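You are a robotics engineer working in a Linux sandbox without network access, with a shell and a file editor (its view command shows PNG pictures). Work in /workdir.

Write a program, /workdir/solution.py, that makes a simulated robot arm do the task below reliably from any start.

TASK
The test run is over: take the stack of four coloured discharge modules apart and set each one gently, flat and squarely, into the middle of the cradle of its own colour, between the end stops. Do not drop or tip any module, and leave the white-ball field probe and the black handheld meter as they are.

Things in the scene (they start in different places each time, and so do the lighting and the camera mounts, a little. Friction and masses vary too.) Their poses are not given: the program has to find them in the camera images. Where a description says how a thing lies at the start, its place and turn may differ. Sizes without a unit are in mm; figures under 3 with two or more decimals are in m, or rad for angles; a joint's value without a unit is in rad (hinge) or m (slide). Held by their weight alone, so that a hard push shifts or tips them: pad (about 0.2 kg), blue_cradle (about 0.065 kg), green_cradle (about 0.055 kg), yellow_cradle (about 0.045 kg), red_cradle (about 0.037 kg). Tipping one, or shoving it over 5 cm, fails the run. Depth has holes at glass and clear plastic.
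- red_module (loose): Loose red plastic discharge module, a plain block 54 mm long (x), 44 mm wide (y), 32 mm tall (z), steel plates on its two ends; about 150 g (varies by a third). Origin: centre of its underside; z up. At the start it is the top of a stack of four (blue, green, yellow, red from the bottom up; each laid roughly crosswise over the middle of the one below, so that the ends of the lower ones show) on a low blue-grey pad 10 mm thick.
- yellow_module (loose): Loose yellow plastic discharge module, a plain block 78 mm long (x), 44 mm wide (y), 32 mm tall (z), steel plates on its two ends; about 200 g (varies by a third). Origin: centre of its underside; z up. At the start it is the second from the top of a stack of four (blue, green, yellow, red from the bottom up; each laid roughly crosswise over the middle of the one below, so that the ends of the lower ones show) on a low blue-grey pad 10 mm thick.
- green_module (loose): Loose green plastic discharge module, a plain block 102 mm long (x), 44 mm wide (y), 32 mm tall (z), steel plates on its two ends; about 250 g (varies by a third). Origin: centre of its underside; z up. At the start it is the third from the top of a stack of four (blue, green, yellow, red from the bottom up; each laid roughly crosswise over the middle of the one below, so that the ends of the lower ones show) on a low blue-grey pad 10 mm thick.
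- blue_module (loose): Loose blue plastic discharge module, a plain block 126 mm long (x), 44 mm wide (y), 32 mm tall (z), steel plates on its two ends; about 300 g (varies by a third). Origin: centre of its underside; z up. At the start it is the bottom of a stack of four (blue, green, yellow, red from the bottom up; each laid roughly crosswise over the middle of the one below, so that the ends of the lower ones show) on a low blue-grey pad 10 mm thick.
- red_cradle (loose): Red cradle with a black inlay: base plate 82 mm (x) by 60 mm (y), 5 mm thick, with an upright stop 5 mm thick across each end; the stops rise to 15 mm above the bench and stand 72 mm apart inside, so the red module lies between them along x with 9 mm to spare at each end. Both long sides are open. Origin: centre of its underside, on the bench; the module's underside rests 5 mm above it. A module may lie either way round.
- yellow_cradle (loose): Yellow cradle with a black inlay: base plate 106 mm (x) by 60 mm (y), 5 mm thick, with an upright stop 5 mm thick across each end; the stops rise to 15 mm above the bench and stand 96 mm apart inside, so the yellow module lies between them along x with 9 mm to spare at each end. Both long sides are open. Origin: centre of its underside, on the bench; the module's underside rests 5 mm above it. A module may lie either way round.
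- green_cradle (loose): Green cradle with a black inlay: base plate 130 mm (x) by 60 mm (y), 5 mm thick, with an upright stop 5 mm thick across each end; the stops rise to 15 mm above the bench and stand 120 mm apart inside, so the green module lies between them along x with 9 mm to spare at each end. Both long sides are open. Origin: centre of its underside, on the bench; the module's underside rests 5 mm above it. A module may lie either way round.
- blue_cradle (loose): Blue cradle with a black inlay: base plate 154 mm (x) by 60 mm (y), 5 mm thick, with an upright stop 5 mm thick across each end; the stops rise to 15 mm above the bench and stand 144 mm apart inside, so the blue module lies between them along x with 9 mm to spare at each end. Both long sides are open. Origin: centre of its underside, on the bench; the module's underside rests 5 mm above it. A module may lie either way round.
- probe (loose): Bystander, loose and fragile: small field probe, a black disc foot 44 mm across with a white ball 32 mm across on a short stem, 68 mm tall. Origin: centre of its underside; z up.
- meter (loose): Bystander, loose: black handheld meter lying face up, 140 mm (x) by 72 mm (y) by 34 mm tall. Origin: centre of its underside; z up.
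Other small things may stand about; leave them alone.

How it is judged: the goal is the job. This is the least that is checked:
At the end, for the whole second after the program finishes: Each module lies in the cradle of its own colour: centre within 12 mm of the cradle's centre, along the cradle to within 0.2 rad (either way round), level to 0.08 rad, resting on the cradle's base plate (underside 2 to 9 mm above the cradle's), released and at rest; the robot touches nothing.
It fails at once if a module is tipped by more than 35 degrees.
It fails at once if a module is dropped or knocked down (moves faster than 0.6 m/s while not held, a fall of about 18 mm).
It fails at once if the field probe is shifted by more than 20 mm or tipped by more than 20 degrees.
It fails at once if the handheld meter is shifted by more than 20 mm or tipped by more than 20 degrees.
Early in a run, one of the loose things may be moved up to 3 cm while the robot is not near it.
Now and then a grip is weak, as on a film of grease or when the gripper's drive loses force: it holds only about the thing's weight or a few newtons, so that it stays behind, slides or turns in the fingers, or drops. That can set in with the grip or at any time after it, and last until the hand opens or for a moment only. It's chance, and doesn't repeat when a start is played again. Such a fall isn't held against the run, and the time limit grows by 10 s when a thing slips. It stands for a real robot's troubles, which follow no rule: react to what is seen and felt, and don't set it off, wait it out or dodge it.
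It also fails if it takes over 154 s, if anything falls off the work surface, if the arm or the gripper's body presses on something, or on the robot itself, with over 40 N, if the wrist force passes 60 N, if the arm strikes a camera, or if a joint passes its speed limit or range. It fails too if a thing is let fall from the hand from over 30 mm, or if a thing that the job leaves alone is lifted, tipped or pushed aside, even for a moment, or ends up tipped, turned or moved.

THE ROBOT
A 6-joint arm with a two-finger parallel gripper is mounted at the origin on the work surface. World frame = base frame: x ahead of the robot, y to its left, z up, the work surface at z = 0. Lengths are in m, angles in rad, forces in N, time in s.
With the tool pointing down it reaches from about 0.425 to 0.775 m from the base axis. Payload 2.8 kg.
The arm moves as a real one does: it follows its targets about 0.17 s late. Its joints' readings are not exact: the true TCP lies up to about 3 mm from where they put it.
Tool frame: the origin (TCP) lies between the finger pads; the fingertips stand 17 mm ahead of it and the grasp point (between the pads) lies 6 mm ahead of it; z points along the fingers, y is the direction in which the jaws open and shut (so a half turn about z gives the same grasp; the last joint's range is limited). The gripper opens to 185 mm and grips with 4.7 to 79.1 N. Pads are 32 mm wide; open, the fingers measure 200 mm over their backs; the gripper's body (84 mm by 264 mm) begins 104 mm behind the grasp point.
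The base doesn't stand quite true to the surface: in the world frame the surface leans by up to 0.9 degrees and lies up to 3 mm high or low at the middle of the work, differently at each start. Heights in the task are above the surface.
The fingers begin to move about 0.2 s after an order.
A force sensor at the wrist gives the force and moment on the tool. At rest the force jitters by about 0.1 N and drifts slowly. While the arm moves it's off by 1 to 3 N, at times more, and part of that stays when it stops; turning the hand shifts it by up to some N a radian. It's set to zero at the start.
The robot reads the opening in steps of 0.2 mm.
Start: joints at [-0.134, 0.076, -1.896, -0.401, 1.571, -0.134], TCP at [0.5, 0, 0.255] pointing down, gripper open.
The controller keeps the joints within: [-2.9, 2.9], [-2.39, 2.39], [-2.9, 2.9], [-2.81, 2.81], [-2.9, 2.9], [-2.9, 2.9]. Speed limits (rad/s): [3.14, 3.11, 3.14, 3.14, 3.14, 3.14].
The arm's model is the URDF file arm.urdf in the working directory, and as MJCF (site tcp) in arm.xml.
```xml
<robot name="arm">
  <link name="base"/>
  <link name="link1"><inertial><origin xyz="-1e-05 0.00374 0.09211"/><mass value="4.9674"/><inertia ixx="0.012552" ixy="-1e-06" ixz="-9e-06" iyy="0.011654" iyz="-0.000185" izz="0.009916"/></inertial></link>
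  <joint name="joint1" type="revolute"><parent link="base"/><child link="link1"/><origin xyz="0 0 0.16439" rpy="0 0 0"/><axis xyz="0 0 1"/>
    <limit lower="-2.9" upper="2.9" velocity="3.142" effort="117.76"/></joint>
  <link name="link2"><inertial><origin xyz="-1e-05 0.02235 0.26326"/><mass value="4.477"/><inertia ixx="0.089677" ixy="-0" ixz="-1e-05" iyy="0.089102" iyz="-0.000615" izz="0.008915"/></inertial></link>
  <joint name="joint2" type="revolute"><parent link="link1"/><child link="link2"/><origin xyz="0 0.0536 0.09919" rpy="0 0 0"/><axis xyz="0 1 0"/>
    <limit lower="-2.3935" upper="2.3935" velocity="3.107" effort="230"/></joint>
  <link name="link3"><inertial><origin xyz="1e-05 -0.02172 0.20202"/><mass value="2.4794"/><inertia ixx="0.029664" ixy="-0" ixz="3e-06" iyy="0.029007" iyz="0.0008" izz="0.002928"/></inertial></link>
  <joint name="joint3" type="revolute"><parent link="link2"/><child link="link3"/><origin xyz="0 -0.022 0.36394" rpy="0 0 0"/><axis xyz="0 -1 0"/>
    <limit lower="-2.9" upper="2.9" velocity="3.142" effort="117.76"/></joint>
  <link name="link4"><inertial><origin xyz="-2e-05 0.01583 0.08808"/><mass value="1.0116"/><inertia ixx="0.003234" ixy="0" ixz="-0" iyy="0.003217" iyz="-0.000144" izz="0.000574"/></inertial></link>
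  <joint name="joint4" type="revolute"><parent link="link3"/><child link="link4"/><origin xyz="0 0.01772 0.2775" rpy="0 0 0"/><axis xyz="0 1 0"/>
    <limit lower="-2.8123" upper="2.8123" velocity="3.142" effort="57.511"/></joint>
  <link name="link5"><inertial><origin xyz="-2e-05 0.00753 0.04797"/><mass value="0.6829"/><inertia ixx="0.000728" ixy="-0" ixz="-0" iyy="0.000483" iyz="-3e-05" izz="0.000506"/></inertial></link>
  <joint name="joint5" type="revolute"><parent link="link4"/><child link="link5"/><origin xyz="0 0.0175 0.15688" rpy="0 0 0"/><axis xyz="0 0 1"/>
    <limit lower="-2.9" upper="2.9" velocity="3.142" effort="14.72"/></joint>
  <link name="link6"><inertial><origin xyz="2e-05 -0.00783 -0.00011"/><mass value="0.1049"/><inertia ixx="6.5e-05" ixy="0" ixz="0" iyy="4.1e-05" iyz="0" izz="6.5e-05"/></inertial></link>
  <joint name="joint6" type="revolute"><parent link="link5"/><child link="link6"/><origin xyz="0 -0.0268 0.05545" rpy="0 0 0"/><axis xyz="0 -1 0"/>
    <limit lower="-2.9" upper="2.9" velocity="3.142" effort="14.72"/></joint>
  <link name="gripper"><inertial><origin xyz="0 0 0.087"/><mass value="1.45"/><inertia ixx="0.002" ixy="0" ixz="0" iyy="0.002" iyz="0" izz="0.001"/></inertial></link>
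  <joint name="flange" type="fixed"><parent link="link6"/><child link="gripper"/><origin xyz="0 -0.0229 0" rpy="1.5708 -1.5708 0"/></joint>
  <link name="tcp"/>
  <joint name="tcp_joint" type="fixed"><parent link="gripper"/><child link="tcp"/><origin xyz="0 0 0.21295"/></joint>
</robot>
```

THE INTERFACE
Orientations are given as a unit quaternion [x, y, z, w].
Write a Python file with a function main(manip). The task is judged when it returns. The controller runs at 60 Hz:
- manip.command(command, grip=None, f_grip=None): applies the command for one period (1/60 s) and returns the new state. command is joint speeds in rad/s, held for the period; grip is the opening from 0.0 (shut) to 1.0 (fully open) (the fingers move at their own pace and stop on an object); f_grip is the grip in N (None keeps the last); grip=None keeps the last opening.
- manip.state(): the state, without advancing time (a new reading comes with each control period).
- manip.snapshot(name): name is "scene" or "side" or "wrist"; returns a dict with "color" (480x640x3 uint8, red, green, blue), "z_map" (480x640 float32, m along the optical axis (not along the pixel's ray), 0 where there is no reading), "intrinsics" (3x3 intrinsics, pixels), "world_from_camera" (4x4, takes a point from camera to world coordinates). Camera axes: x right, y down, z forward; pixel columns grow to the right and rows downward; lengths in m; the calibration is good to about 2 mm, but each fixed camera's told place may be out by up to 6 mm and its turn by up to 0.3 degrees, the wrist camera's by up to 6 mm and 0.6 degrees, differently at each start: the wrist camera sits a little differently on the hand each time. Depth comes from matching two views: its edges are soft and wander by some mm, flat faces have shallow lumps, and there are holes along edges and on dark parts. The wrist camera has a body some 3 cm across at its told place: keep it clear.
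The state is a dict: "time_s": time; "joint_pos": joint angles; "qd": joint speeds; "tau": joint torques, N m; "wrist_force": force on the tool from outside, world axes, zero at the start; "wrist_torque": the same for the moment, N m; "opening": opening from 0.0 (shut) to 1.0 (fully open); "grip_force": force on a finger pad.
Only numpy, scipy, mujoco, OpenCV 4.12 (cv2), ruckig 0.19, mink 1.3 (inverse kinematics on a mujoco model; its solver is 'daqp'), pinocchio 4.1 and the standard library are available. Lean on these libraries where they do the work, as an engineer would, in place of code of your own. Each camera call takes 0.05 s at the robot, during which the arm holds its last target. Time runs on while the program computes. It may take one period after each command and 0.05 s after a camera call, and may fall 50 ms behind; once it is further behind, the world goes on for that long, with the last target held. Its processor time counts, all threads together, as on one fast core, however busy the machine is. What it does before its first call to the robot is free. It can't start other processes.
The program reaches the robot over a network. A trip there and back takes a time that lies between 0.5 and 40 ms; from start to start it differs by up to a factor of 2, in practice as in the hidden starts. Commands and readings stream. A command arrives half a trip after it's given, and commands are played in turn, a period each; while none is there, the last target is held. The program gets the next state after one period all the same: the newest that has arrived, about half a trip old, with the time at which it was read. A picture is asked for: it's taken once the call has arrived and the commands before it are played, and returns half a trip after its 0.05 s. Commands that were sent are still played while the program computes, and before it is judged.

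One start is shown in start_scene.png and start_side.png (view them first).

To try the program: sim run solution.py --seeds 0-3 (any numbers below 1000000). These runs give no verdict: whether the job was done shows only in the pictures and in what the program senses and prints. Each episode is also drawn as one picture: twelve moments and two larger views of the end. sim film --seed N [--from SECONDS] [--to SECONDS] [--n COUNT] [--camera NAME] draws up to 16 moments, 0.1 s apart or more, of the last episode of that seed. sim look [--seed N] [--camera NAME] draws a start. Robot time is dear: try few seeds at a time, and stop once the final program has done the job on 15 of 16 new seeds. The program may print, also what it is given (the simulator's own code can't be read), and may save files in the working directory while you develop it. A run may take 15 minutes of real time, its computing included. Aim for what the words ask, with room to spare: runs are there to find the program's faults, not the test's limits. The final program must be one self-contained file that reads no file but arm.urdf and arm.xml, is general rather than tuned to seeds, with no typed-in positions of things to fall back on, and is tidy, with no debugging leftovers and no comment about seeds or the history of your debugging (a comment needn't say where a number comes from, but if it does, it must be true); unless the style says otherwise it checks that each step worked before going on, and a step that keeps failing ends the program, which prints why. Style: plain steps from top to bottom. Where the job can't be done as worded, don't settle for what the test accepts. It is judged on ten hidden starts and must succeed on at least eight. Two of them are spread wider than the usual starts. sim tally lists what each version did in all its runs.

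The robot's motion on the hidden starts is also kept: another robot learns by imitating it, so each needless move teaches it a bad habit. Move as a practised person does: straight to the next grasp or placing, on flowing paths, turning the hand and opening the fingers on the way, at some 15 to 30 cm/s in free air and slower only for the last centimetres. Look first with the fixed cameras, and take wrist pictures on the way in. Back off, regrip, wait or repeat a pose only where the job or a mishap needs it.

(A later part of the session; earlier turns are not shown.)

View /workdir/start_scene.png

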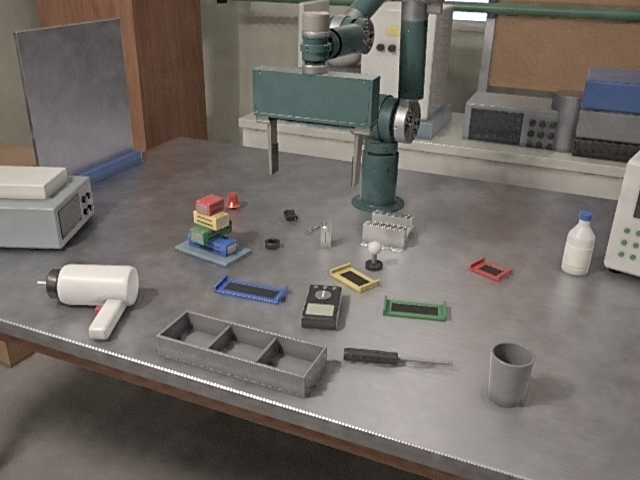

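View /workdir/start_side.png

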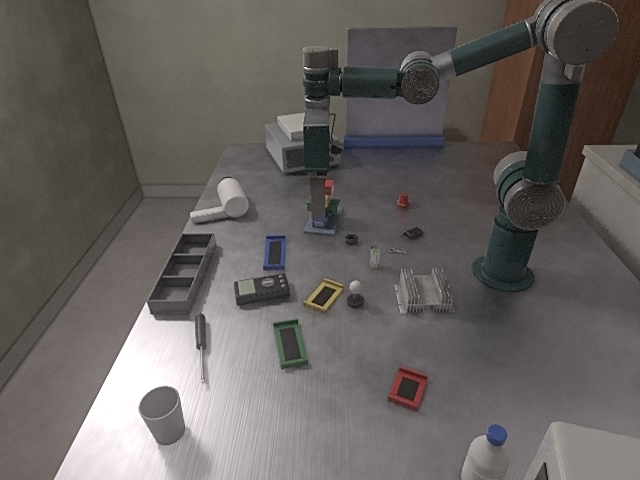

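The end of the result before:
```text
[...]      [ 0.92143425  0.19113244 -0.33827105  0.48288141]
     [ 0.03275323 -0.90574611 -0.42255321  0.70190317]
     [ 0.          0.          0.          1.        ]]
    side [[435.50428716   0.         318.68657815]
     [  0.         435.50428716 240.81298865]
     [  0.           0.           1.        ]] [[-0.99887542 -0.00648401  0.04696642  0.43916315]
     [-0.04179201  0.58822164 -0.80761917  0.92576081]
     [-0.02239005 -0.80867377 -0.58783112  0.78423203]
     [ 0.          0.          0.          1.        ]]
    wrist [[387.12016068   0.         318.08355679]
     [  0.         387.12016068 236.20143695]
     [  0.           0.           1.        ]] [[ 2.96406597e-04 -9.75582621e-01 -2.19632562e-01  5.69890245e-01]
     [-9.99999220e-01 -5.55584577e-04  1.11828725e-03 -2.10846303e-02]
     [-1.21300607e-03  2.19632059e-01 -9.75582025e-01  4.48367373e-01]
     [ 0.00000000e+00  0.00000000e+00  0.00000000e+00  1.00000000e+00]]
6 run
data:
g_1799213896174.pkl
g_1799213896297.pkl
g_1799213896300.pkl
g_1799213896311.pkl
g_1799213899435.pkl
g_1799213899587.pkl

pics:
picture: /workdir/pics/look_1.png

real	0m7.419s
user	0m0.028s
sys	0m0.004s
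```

```bash
cd /workdir; cat > v1.py <<'E'
import numpy as np, pickle, glob, cv2
fs=sorted(glob.glob('data/g_*.pkl'))
for cam in ('scene','side','wrist'):
    ims=[pickle.load(open(f,'rb'))[cam]['color'][...,::-1] for f in fs]
    cv2.imwrite(f'pics/all_{cam}.png',np.vstack([np.hstack(ims[:3]),np.hstack(ims[3:6])]))
d=pickle.load(open(fs[0],'rb'))
o=[]
for cam in ('scene','side','wrist'):
    s=d[cam];K=s['intrinsics'];T=s['world_from_camera'];z=s['z_map']
    v,u=np.mgrid[:480,:640]
    P=np.dstack([(u-K[0,2])/K[0,0]*z,(v-K[1,2])/K[1,1]*z,z])@T[:3,:3].T+T[:3,3]
    h=cv2.applyColorMap(np.clip((P[...,2]+.02)/.07*255,0,255).astype(np.uint8),cv2.COLORMAP_TURBO);h[z==0]=0
    o.append(np.vstack([s['color'][...,::-1],h]))
cv2.imwrite('pics/h.png',np.hstack(o))
E
python v1.py
```

View /workdir/pics/all_scene.png

View /workdir/pics/all_side.png

View /workdir/pics/h.png

View /workdir/pics/all_wrist.png

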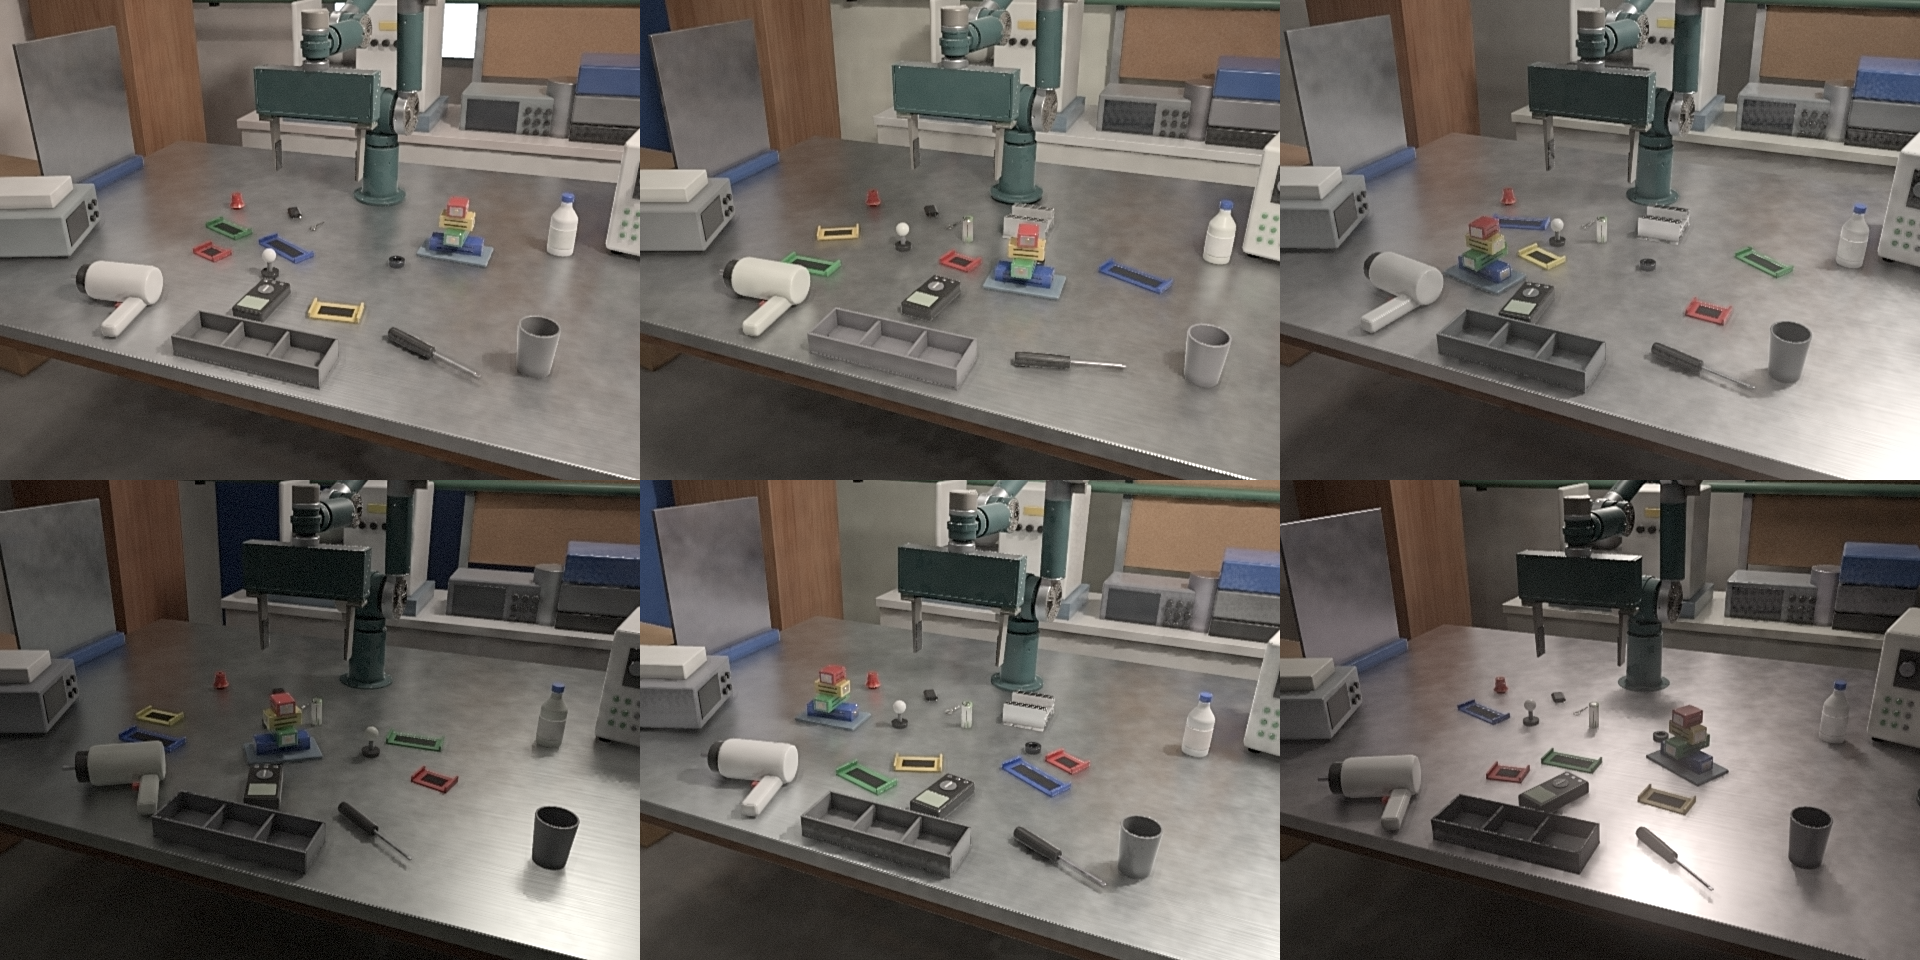

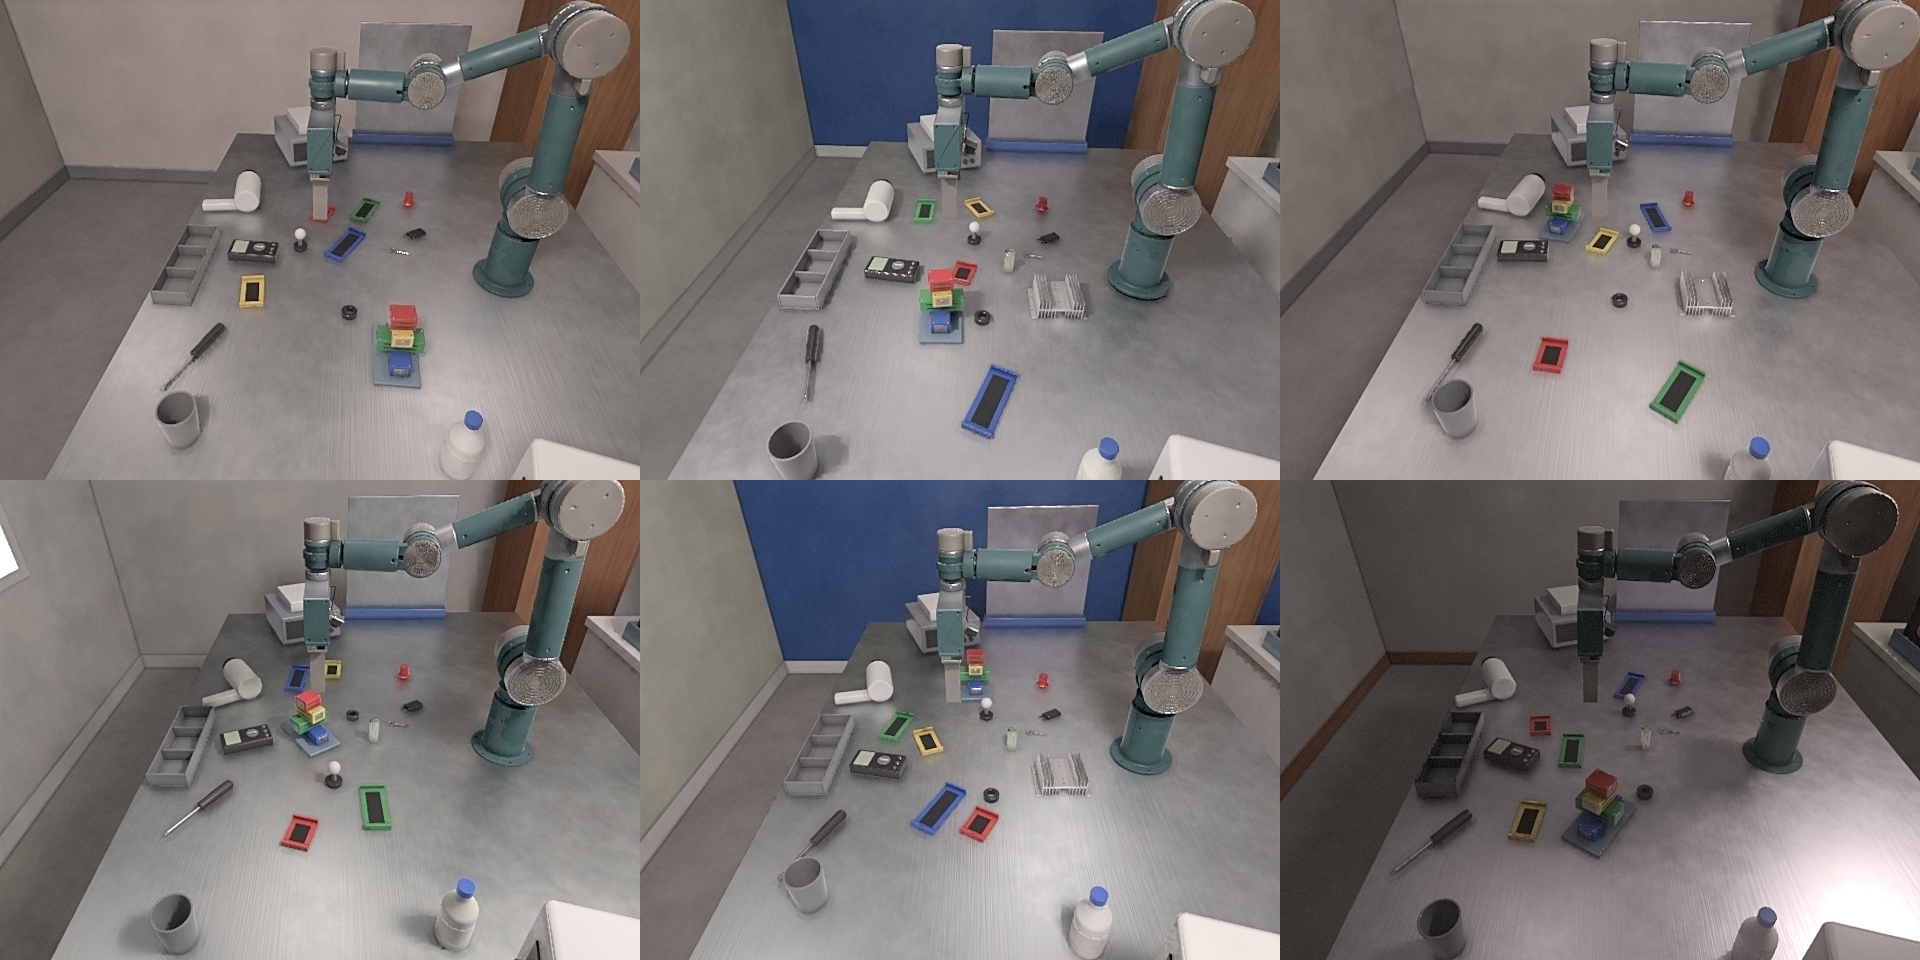

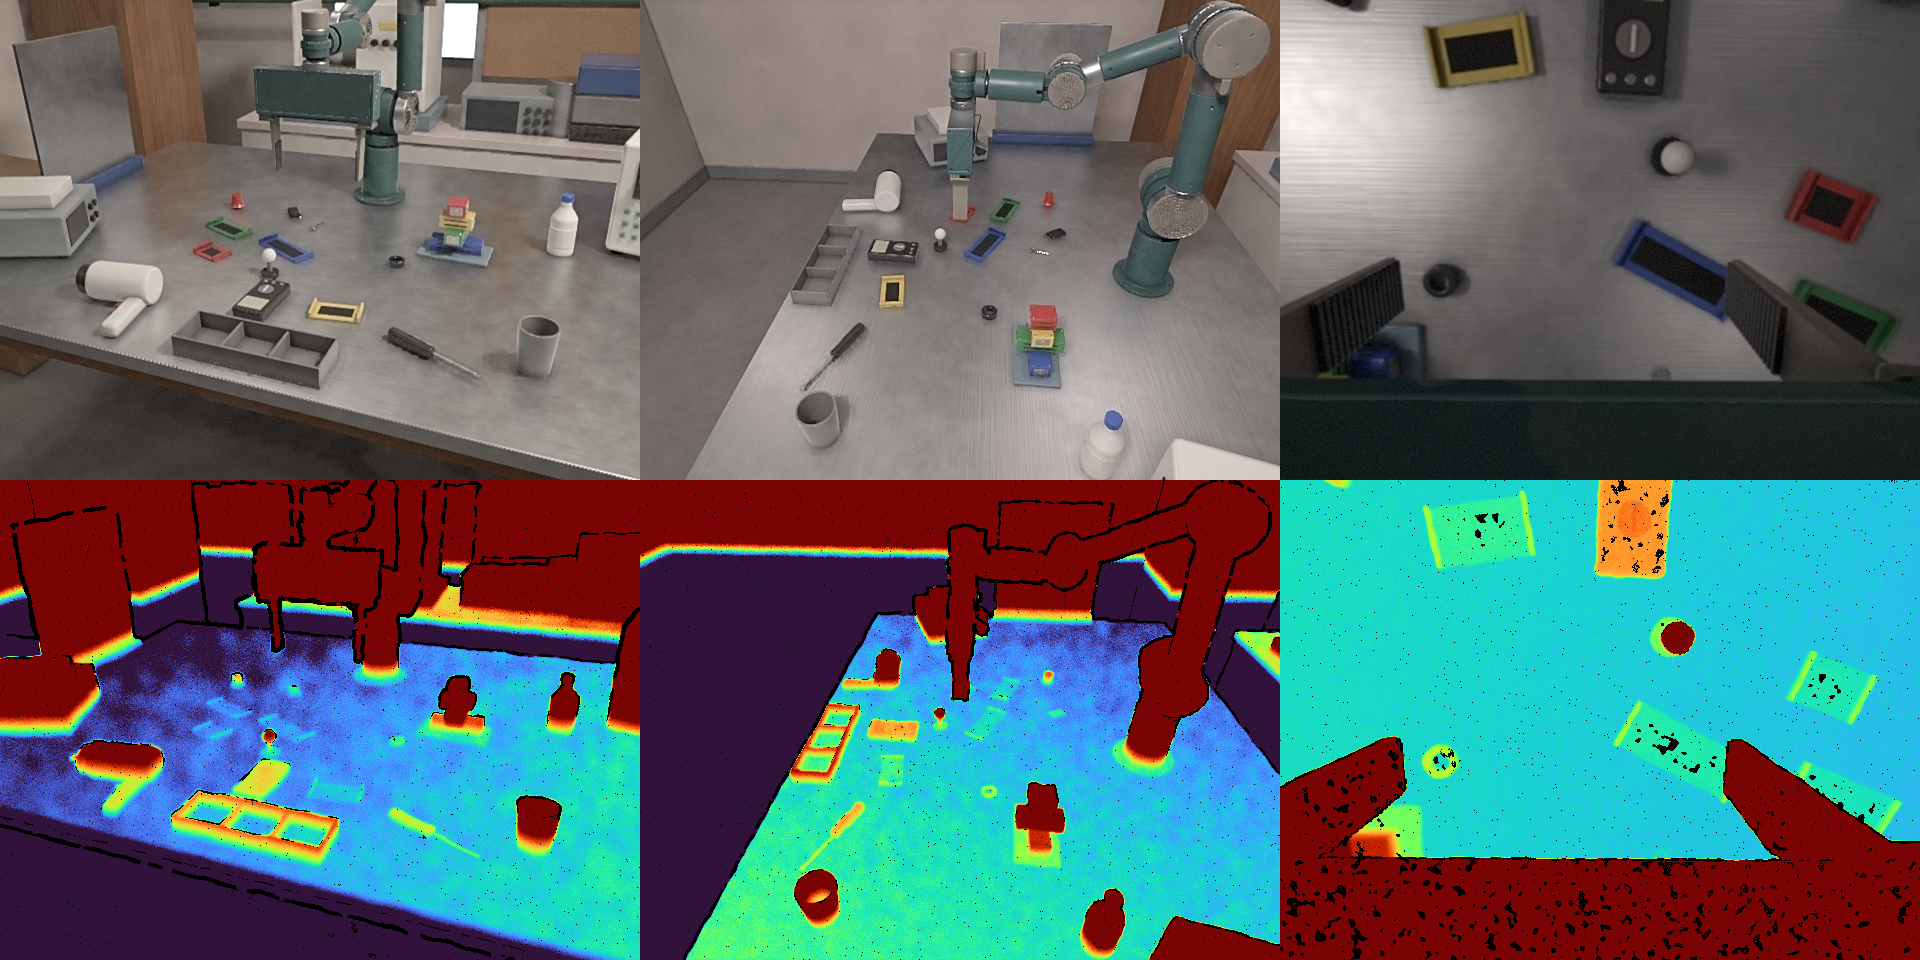

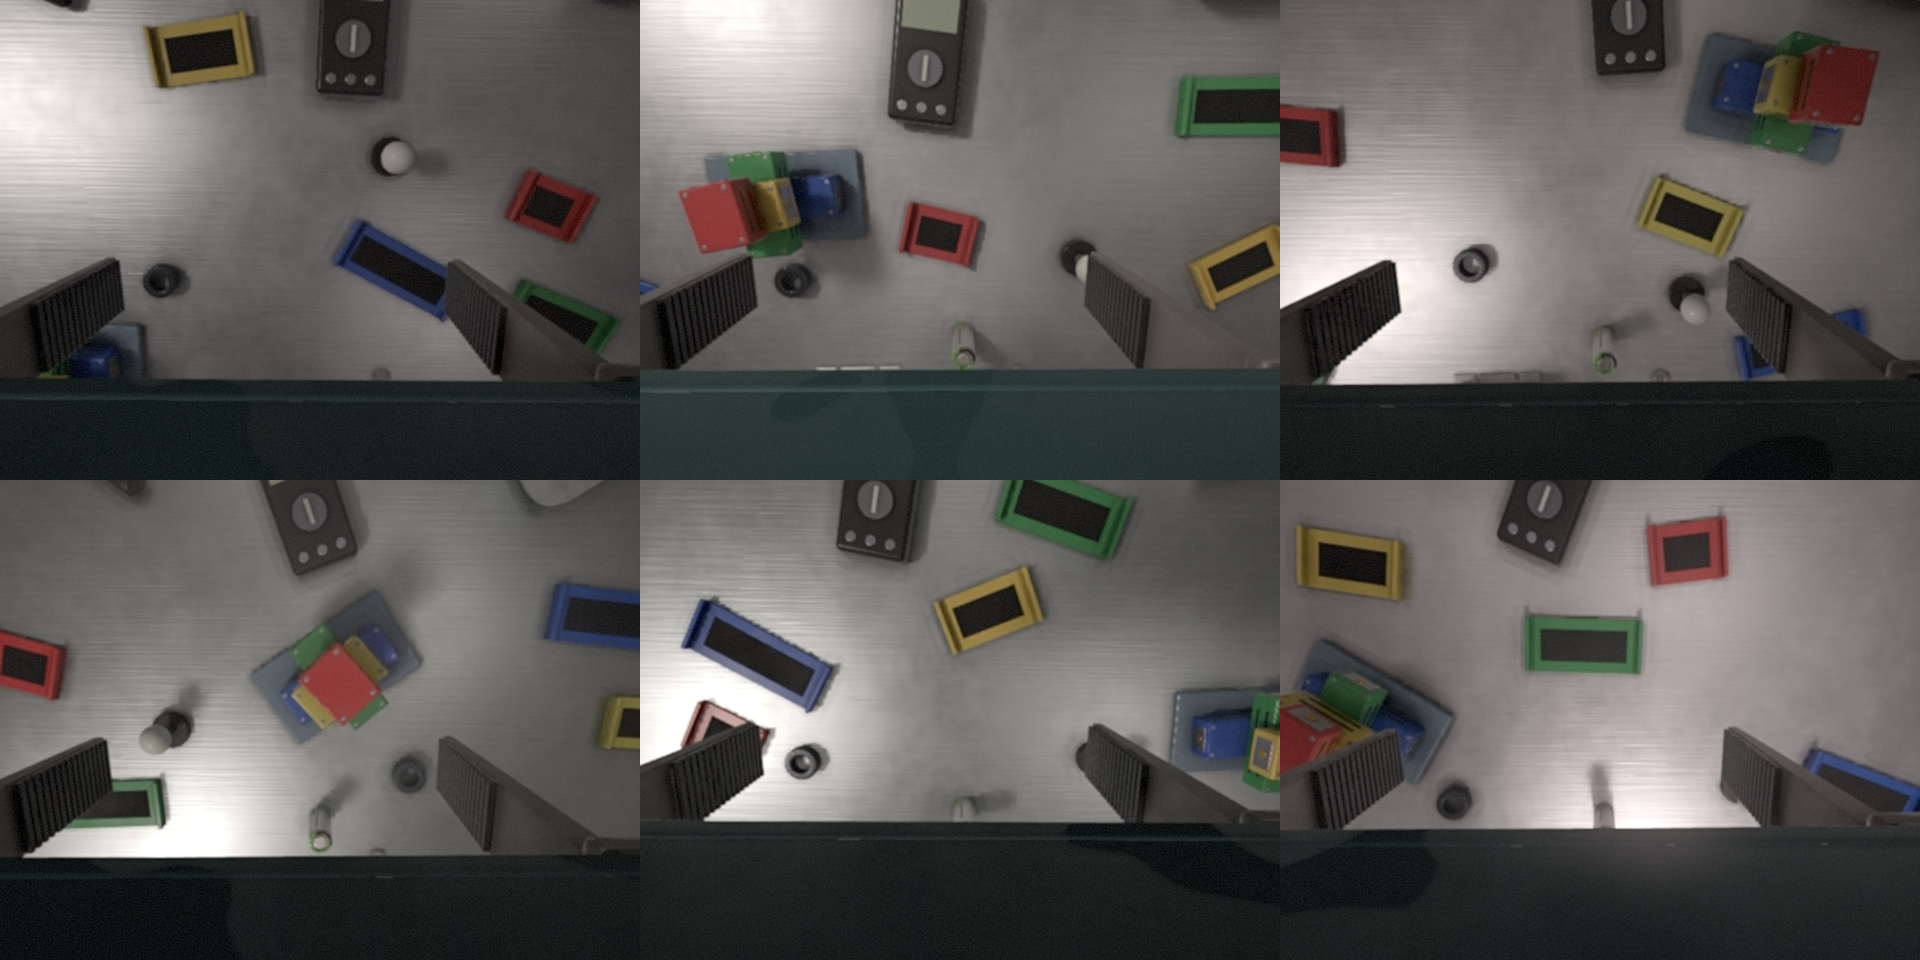

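```bash
cd /workdir; cat > v2.py <<'E'
import numpy as np, pickle, glob, cv2, mujoco
np.set_printoptions(precision=4,suppress=True,linewidth=150)
m=mujoco.MjModel.from_xml_path('arm.xml');D=mujoco.MjData(m)
fs=sorted(glob.glob('data/g_*.pkl'))
def pts(s,T):
    K=s['intrinsics'];z=s['z_map'];v,u=np.mgrid[:480,:640]
    return np.dstack([(u-K[0,2])/K[0,0]*z,(v-K[1,2])/K[1,1]*z,z])@T[:3,:3].T+T[:3,3]
rows=[]
for f in fs:
    d=pickle.load(open(f,'rb'));D.qpos[:]=d['state']['joint_pos'];mujoco.mj_kinematics(m,D)
    T=np.eye(4);T[:3,:3]=D.site_xmat[0].reshape(3,3);T[:3,3]=D.site_xpos[0]
    s=d['wrist'];C=np.linalg.inv(T)@s['world_from_camera']
    if f==fs[0]:print(T,C)
    P=pts(s,C)[s['z_map']>0];P=P[P[:,2]<.05]*1000
    ims=[]
    for a,b,sel in((1,2,P[:,2]>-90),(0,2,(P[:,1]>0)|(P[:,2]<-90)),(0,2,(P[:,1]<0)&(P[:,2]>-90))):
        w=720 if a==1 else 360
        im=np.zeros((540,w,3),np.uint8);Q=P[sel]
        for g in ([-92.5,92.5] if a==1 else [-16,16,-42,42]):im[:,int(g*3+w/2)]=(0,0,200)
        for g in(17,-98):im[int(g*3+450)]=(0,0,200)
        u=np.clip(Q[:,a]*3+w/2,0,w-1).astype(int);v=np.clip(Q[:,b]*3+450,0,539).astype(int);im[v,u]=255;ims.append(im)
    rows.append(np.hstack(ims))
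    for cam in('scene','side','wrist'):
        s=d[cam];P=pts(s,s['world_from_camera'])[s['z_map']>0]
        P=P[(abs(P[:,2])<.03)&(abs(P[:,0]-.5)<.3)&(abs(P[:,1])<.45)]
        A=np.c_[P[:,0]-.55,P[:,1],np.ones(len(P))];k=np.ones(len(P),bool)
        for t in(.01,.006,.004,.003,.003):
            c=np.linalg.lstsq(A[k],P[k,2],rcond=None)[0];r=P[:,2]-A@c;k=abs(r)<t
        print(cam,np.degrees(c[:2]),round(c[2]*1e3,1),round(r[k].std()*1e3,2),end=' | ')
    print()
cv2.imwrite('pics/f.png',np.vstack(rows[:3]))
d=pickle.load(open(fs[3],'rb'));e=pickle.load(open(fs[4],'rb'))
cv2.imwrite('pics/z.png',cv2.resize(np.hstack([d['wrist']['color'][90:330,230:450],e['wrist']['color'][80:320,20:420]])[...,::-1],None,fx=3,fy=3,interpolation=cv2.INTER_CUBIC))
E
python v2.py
```

View /workdir/pics/f.png

View /workdir/pics/z.png

```text
[[ 1.      0.     -0.0019  0.4996]
 [ 0.     -1.      0.0003  0.0001]
 [-0.0019 -0.0003 -1.      0.2547]
 [ 0.      0.      0.      1.    ]] [[ 0.0003 -0.976  -0.2178  0.07  ]
 [ 1.      0.0005 -0.0009  0.0211]
 [ 0.0009 -0.2178  0.976  -0.1938]
 [ 0.      0.      0.      1.    ]]
scene [0.1496 0.8588] -7.8 1.52 | side [0.3943 0.6595] -0.8 1.45 | wrist [0.0901 0.3246] 0.4 0.87 | 
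scene [0.936  0.1769] -5.1 1.52 | side [ 0.8717 -0.078 ] 3.0 1.43 | wrist [0.6136 0.491 ] 2.8 0.87 | 
scene [-0.2123  0.6435] 8.5 1.53 | side [-0.2629  0.5888] -2.0 1.43 | wrist [-0.2064  0.9391] 5.9 0.87 | 
scene [-0.4969  0.0805] -5.2 1.5 | side [-0.9036 -0.153 ] -2.3 1.43 | wrist [-0.9403  0.073 ] -1.2 0.88 | 
scene [-0.189   0.5773] 2.2 1.51 | side [0.0259 0.8163] -3.5 1.44 | wrist [-0.0649  0.6994] -2.6 0.88 | 
scene [-0.6943 -0.0537] 7.7 1.52 | side [-0.603  -0.0312] -3.5 1.43 | wrist [-0.7558 -0.0535] -0.7 0.88 |
```

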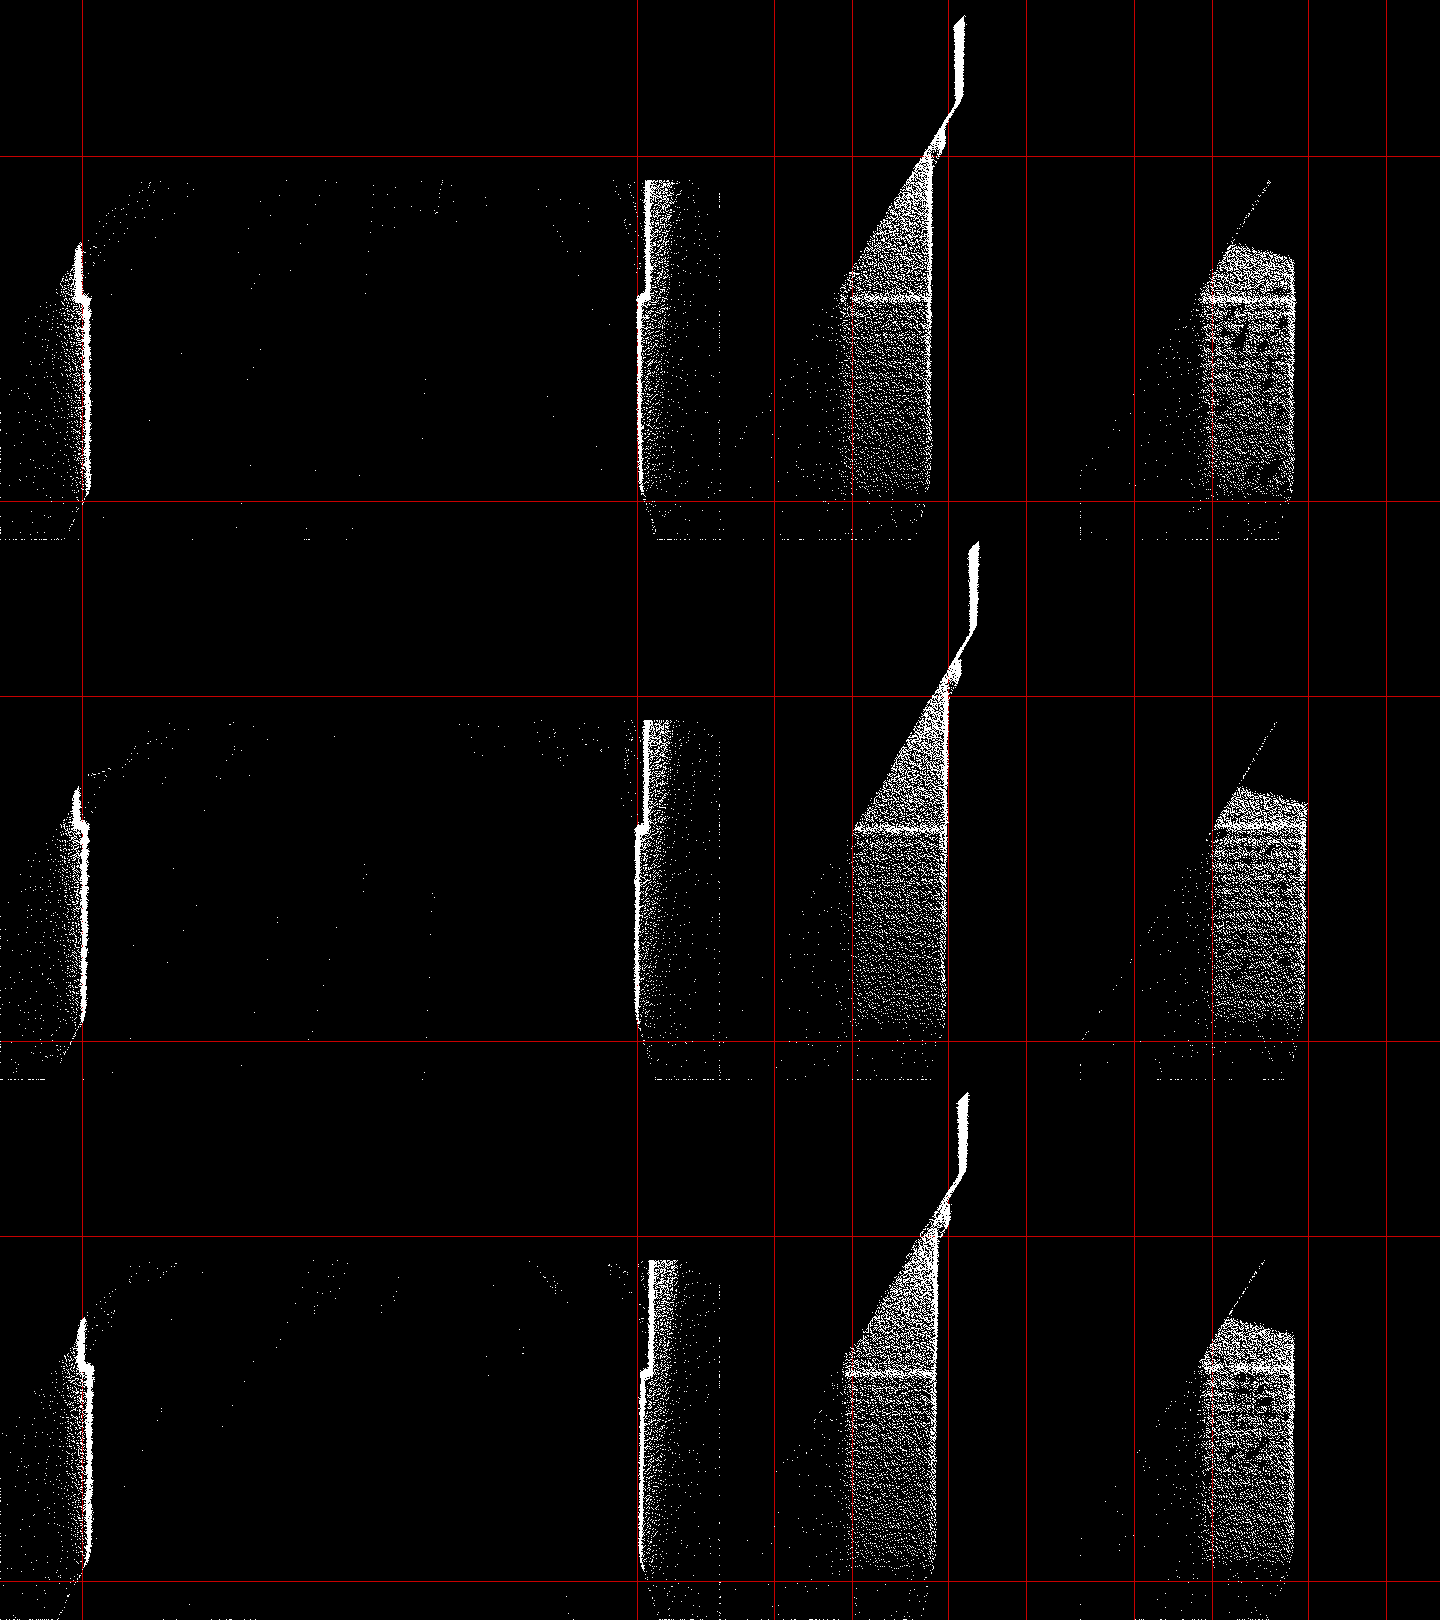

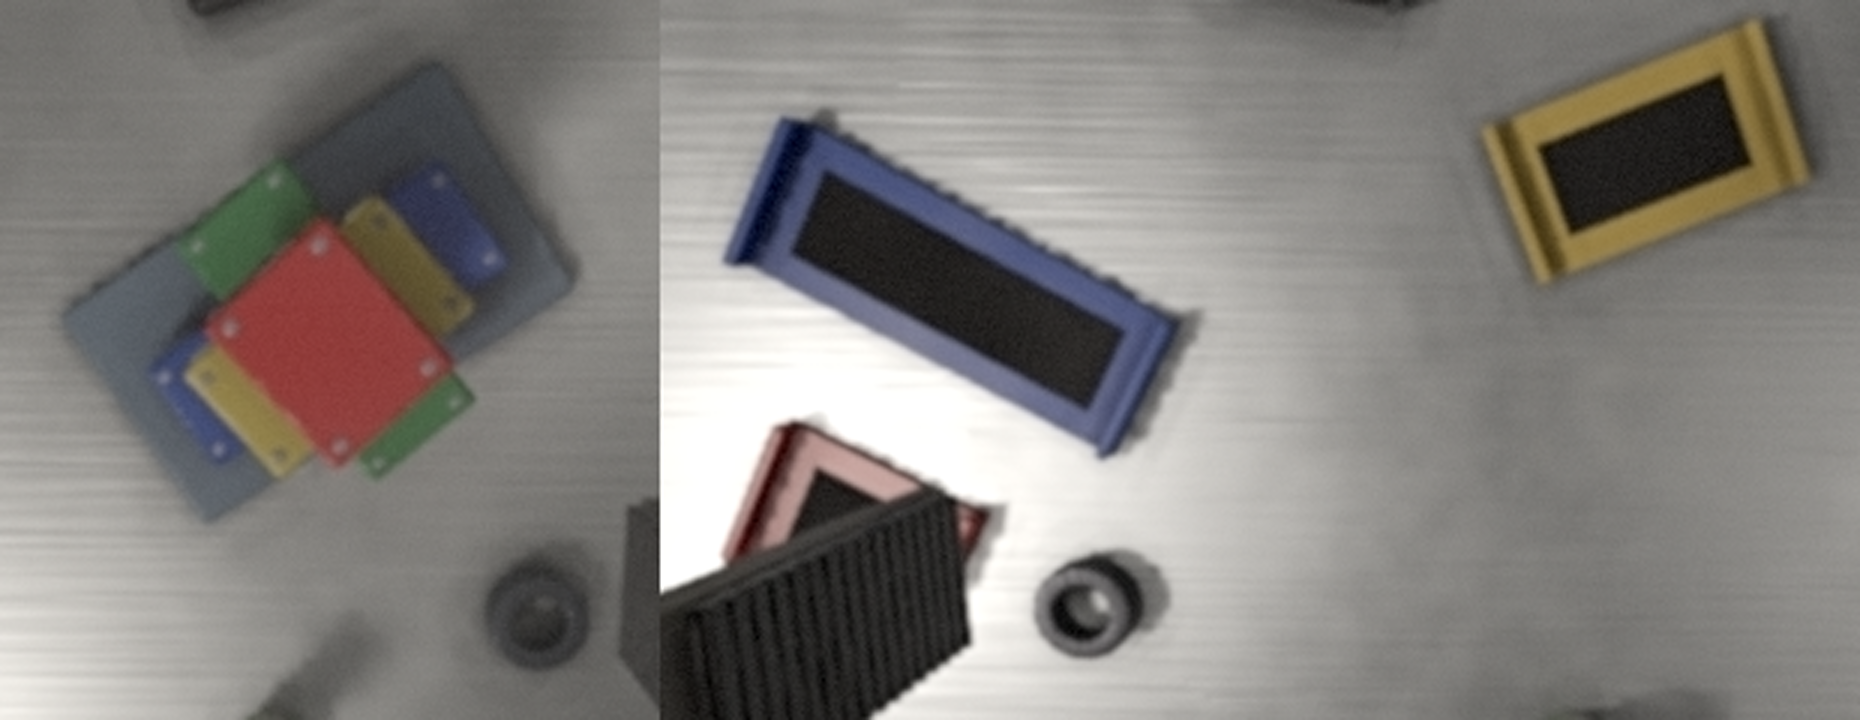

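```bash
cd /workdir; cat > v3.py <<'E'
exec(open('v2.py').read().split('rows=[]')[0])
from scipy.spatial.transform import Rotation as Ro
from scipy.optimize import least_squares
rows=[]
for f in fs:
    d=pickle.load(open(f,'rb'));D.qpos[:]=d['state']['joint_pos'];mujoco.mj_kinematics(m,D)
    T=np.eye(4);T[:3,:3]=D.site_xmat[0].reshape(3,3);T[:3,3]=D.site_xpos[0]
    s=d['wrist'];C=np.linalg.inv(T)@s['world_from_camera']
    P=pts(s,C)[s['z_map']>0];P=P[P[:,2]<.05]*1000
    x=np.zeros(6)
    for tol in(8,4,2,1.2,1.2,1.2):
        Q=Ro.from_rotvec(x[3:]).apply(P)+x[:3];X,Y,Z=Q.T;A=abs(Y)
        pad=(abs(A-92.5)<tol)&(abs(X)<10)&(Z>-42)&(Z<5)
        fr=(abs(X-16)<tol)&(A>95)&(A<99.5)&(Z>-45)&(Z<5)
        body=(abs(X-42)<tol)&(Z<-115)&(Z>-140)
        st=(abs(Z+50)<max(tol,3))&(abs(A-94)<.6)&(abs(X)<10)
        def res(x):
            Q=Ro.from_rotvec(x[3:]).apply(P)+x[:3]
            return [Q[pad,1]-np.sign(Y[pad])*92.5,Q[fr,0]-16,(Q[body,0]-42)[::40],Q[st,2]+50]
        x=least_squares(lambda x:np.r_[np.concatenate(res(x)),x[:3]*.1,x[3:]*50],x).x
    print(x[:3],np.degrees(x[3:]),[(len(r),round(r.mean(),2),round(r.std(),2)) for r in res(x)],A[pad].mean(), 'steps',Z[st&(Y>0)].mean(),Z[st&(Y<0)].mean())
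    print('   cam err',Ro.from_rotvec(x[3:]).apply(C[:3,3]*1e3)+x[:3]-C[:3,3]*1e3)
    Q=Ro.from_rotvec(x[3:]).apply(P)+x[:3]
    ims=[]
    for sel,a,o in((Q[:,1]>0,1,95),(Q[:,1]<0,1,-95),(Q[:,1]>0,0,10)):
        R=Q[sel&(abs(Q[:,a]-o)<(15 if a else 40))&(Q[:,2]>-100)&(Q[:,2]<25)]
        if a:R=R[abs(R[:,0])<11]
        w=100 if a else 400
        im=np.zeros((760,w,3),np.uint8);im[int(117*6)]=(0,0,255);im[300]=(0,0,255)
        im[((R[:,2]+100)*6).astype(int),np.clip((R[:,a]-o)*6+w/2,0,w-1).astype(int)]=255;ims.append(im)
    rows.append(np.hstack(ims))
cv2.imwrite('pics/f.png',np.vstack([np.hstack(rows[:3]),np.hstack(rows[3:])]))
E
python v3.py
```

View /workdir/pics/f.png

```text
[ 5.582  -1.2404  1.1503] [ 0.1202 -0.0014 -0.2767] [(3658, np.float64(0.0), np.float64(0.55)), (703, np.float64(-0.0), np.float64(0.34)), (0, np.float64(nan), np.float64(nan)), (355, np.float64(-0.0), np.float64(1.24))] 92.0960536416248 steps -49.942638978264625 -50.07485138862759
   cam err [ 5.6889 -1.172   1.1964]
[ 1.2991 -0.1934  4.8056] [-0.2962  0.2785  0.0683] [(4114, np.float64(0.0), np.float64(0.51)), (721, np.float64(-0.0), np.float64(0.33)), (0, np.float64(nan), np.float64(nan)), (369, np.float64(-0.0), np.float64(1.17))] 92.17872511946004 steps -49.91987287446942 -50.03223379793413
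   cam err [ 0.3314 -1.1135  4.3611]
[ 4.8715 -1.5957  3.7228] [-0.5271  0.1567  0.2363] [(3936, np.float64(0.0), np.float64(0.54)), (749, np.float64(-0.0), np.float64(0.33)), (0, np.float64(nan), np.float64(nan)), (361, np.float64(-0.0), np.float64(1.12))] 92.13403987000827 steps -50.035357867325246 -49.99795871276198
   cam err [ 4.2571 -3.0929  3.3451]
[4.4378 4.2287 1.4912] [-0.2173  0.2471  0.2567] [(3898, np.float64(-0.0), np.float64(0.43)), (789, np.float64(-0.0), np.float64(0.38)), (0, np.float64(nan), np.float64(nan)), (338, np.float64(-0.0), np.float64(0.82))] 92.64906020841156 steps -49.9482810178081 -50.05140769512949
   cam err [3.5075 3.8043 1.1121]
[-2.7331 -1.6229 -1.0268] [-0.0065  0.39   -0.1616] [(3898, np.float64(0.0), np.float64(0.44)), (687, np.float64(0.0), np.float64(0.37)), (0, np.float64(nan), np.float64(nan)), (267, np.float64(0.0), np.float64(0.92))] 92.34684939412357 steps -50.04686650290162 -49.96868985021439
   cam err [-3.9945 -1.8407 -1.5012]
[ 0.2508 -0.1403 -2.7518] [-0.2546  0.1629  0.3758] [(3781, np.float64(0.0), np.float64(0.53)), (673, np.float64(-0.0), np.float64(0.37)), (0, np.float64(nan), np.float64(nan)), (299, np.float64(0.0), np.float64(1.02))] 92.1574610466632 steps -49.99420807310279 -50.01797420276549
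   cam err [-0.4379 -0.5454 -3.0427]
/workdir/v3.py:21: RuntimeWarning: Mean of empty slice.
  print(x[:3],np.degrees(x[3:]),[(len(r),round(r.mean(),2),round(r.std(),2)) for r in res(x)],A[pad].mean(), 'steps',Z[st&(Y>0)].mean(),Z[st&(Y<0)].mean())
numpy/_core/_methods.py:144: RuntimeWarning: invalid value encountered in scalar divide
  ret = ret.dtype.type(ret / rcount)
numpy/_core/_methods.py:222: RuntimeWarning: Degrees of freedom <= 0 for slice
  ret = _var(a, axis=axis, dtype=dtype, out=out, ddof=ddof,
numpy/_core/_methods.py:180: RuntimeWarning: invalid value encountered in divide
  arrmean = um.true_divide(arrmean, div, out=arrmean,
numpy/_core/_methods.py:214: RuntimeWarning: invalid value encountered in scalar divide
  ret = ret.dtype.type(ret / rcount)
```

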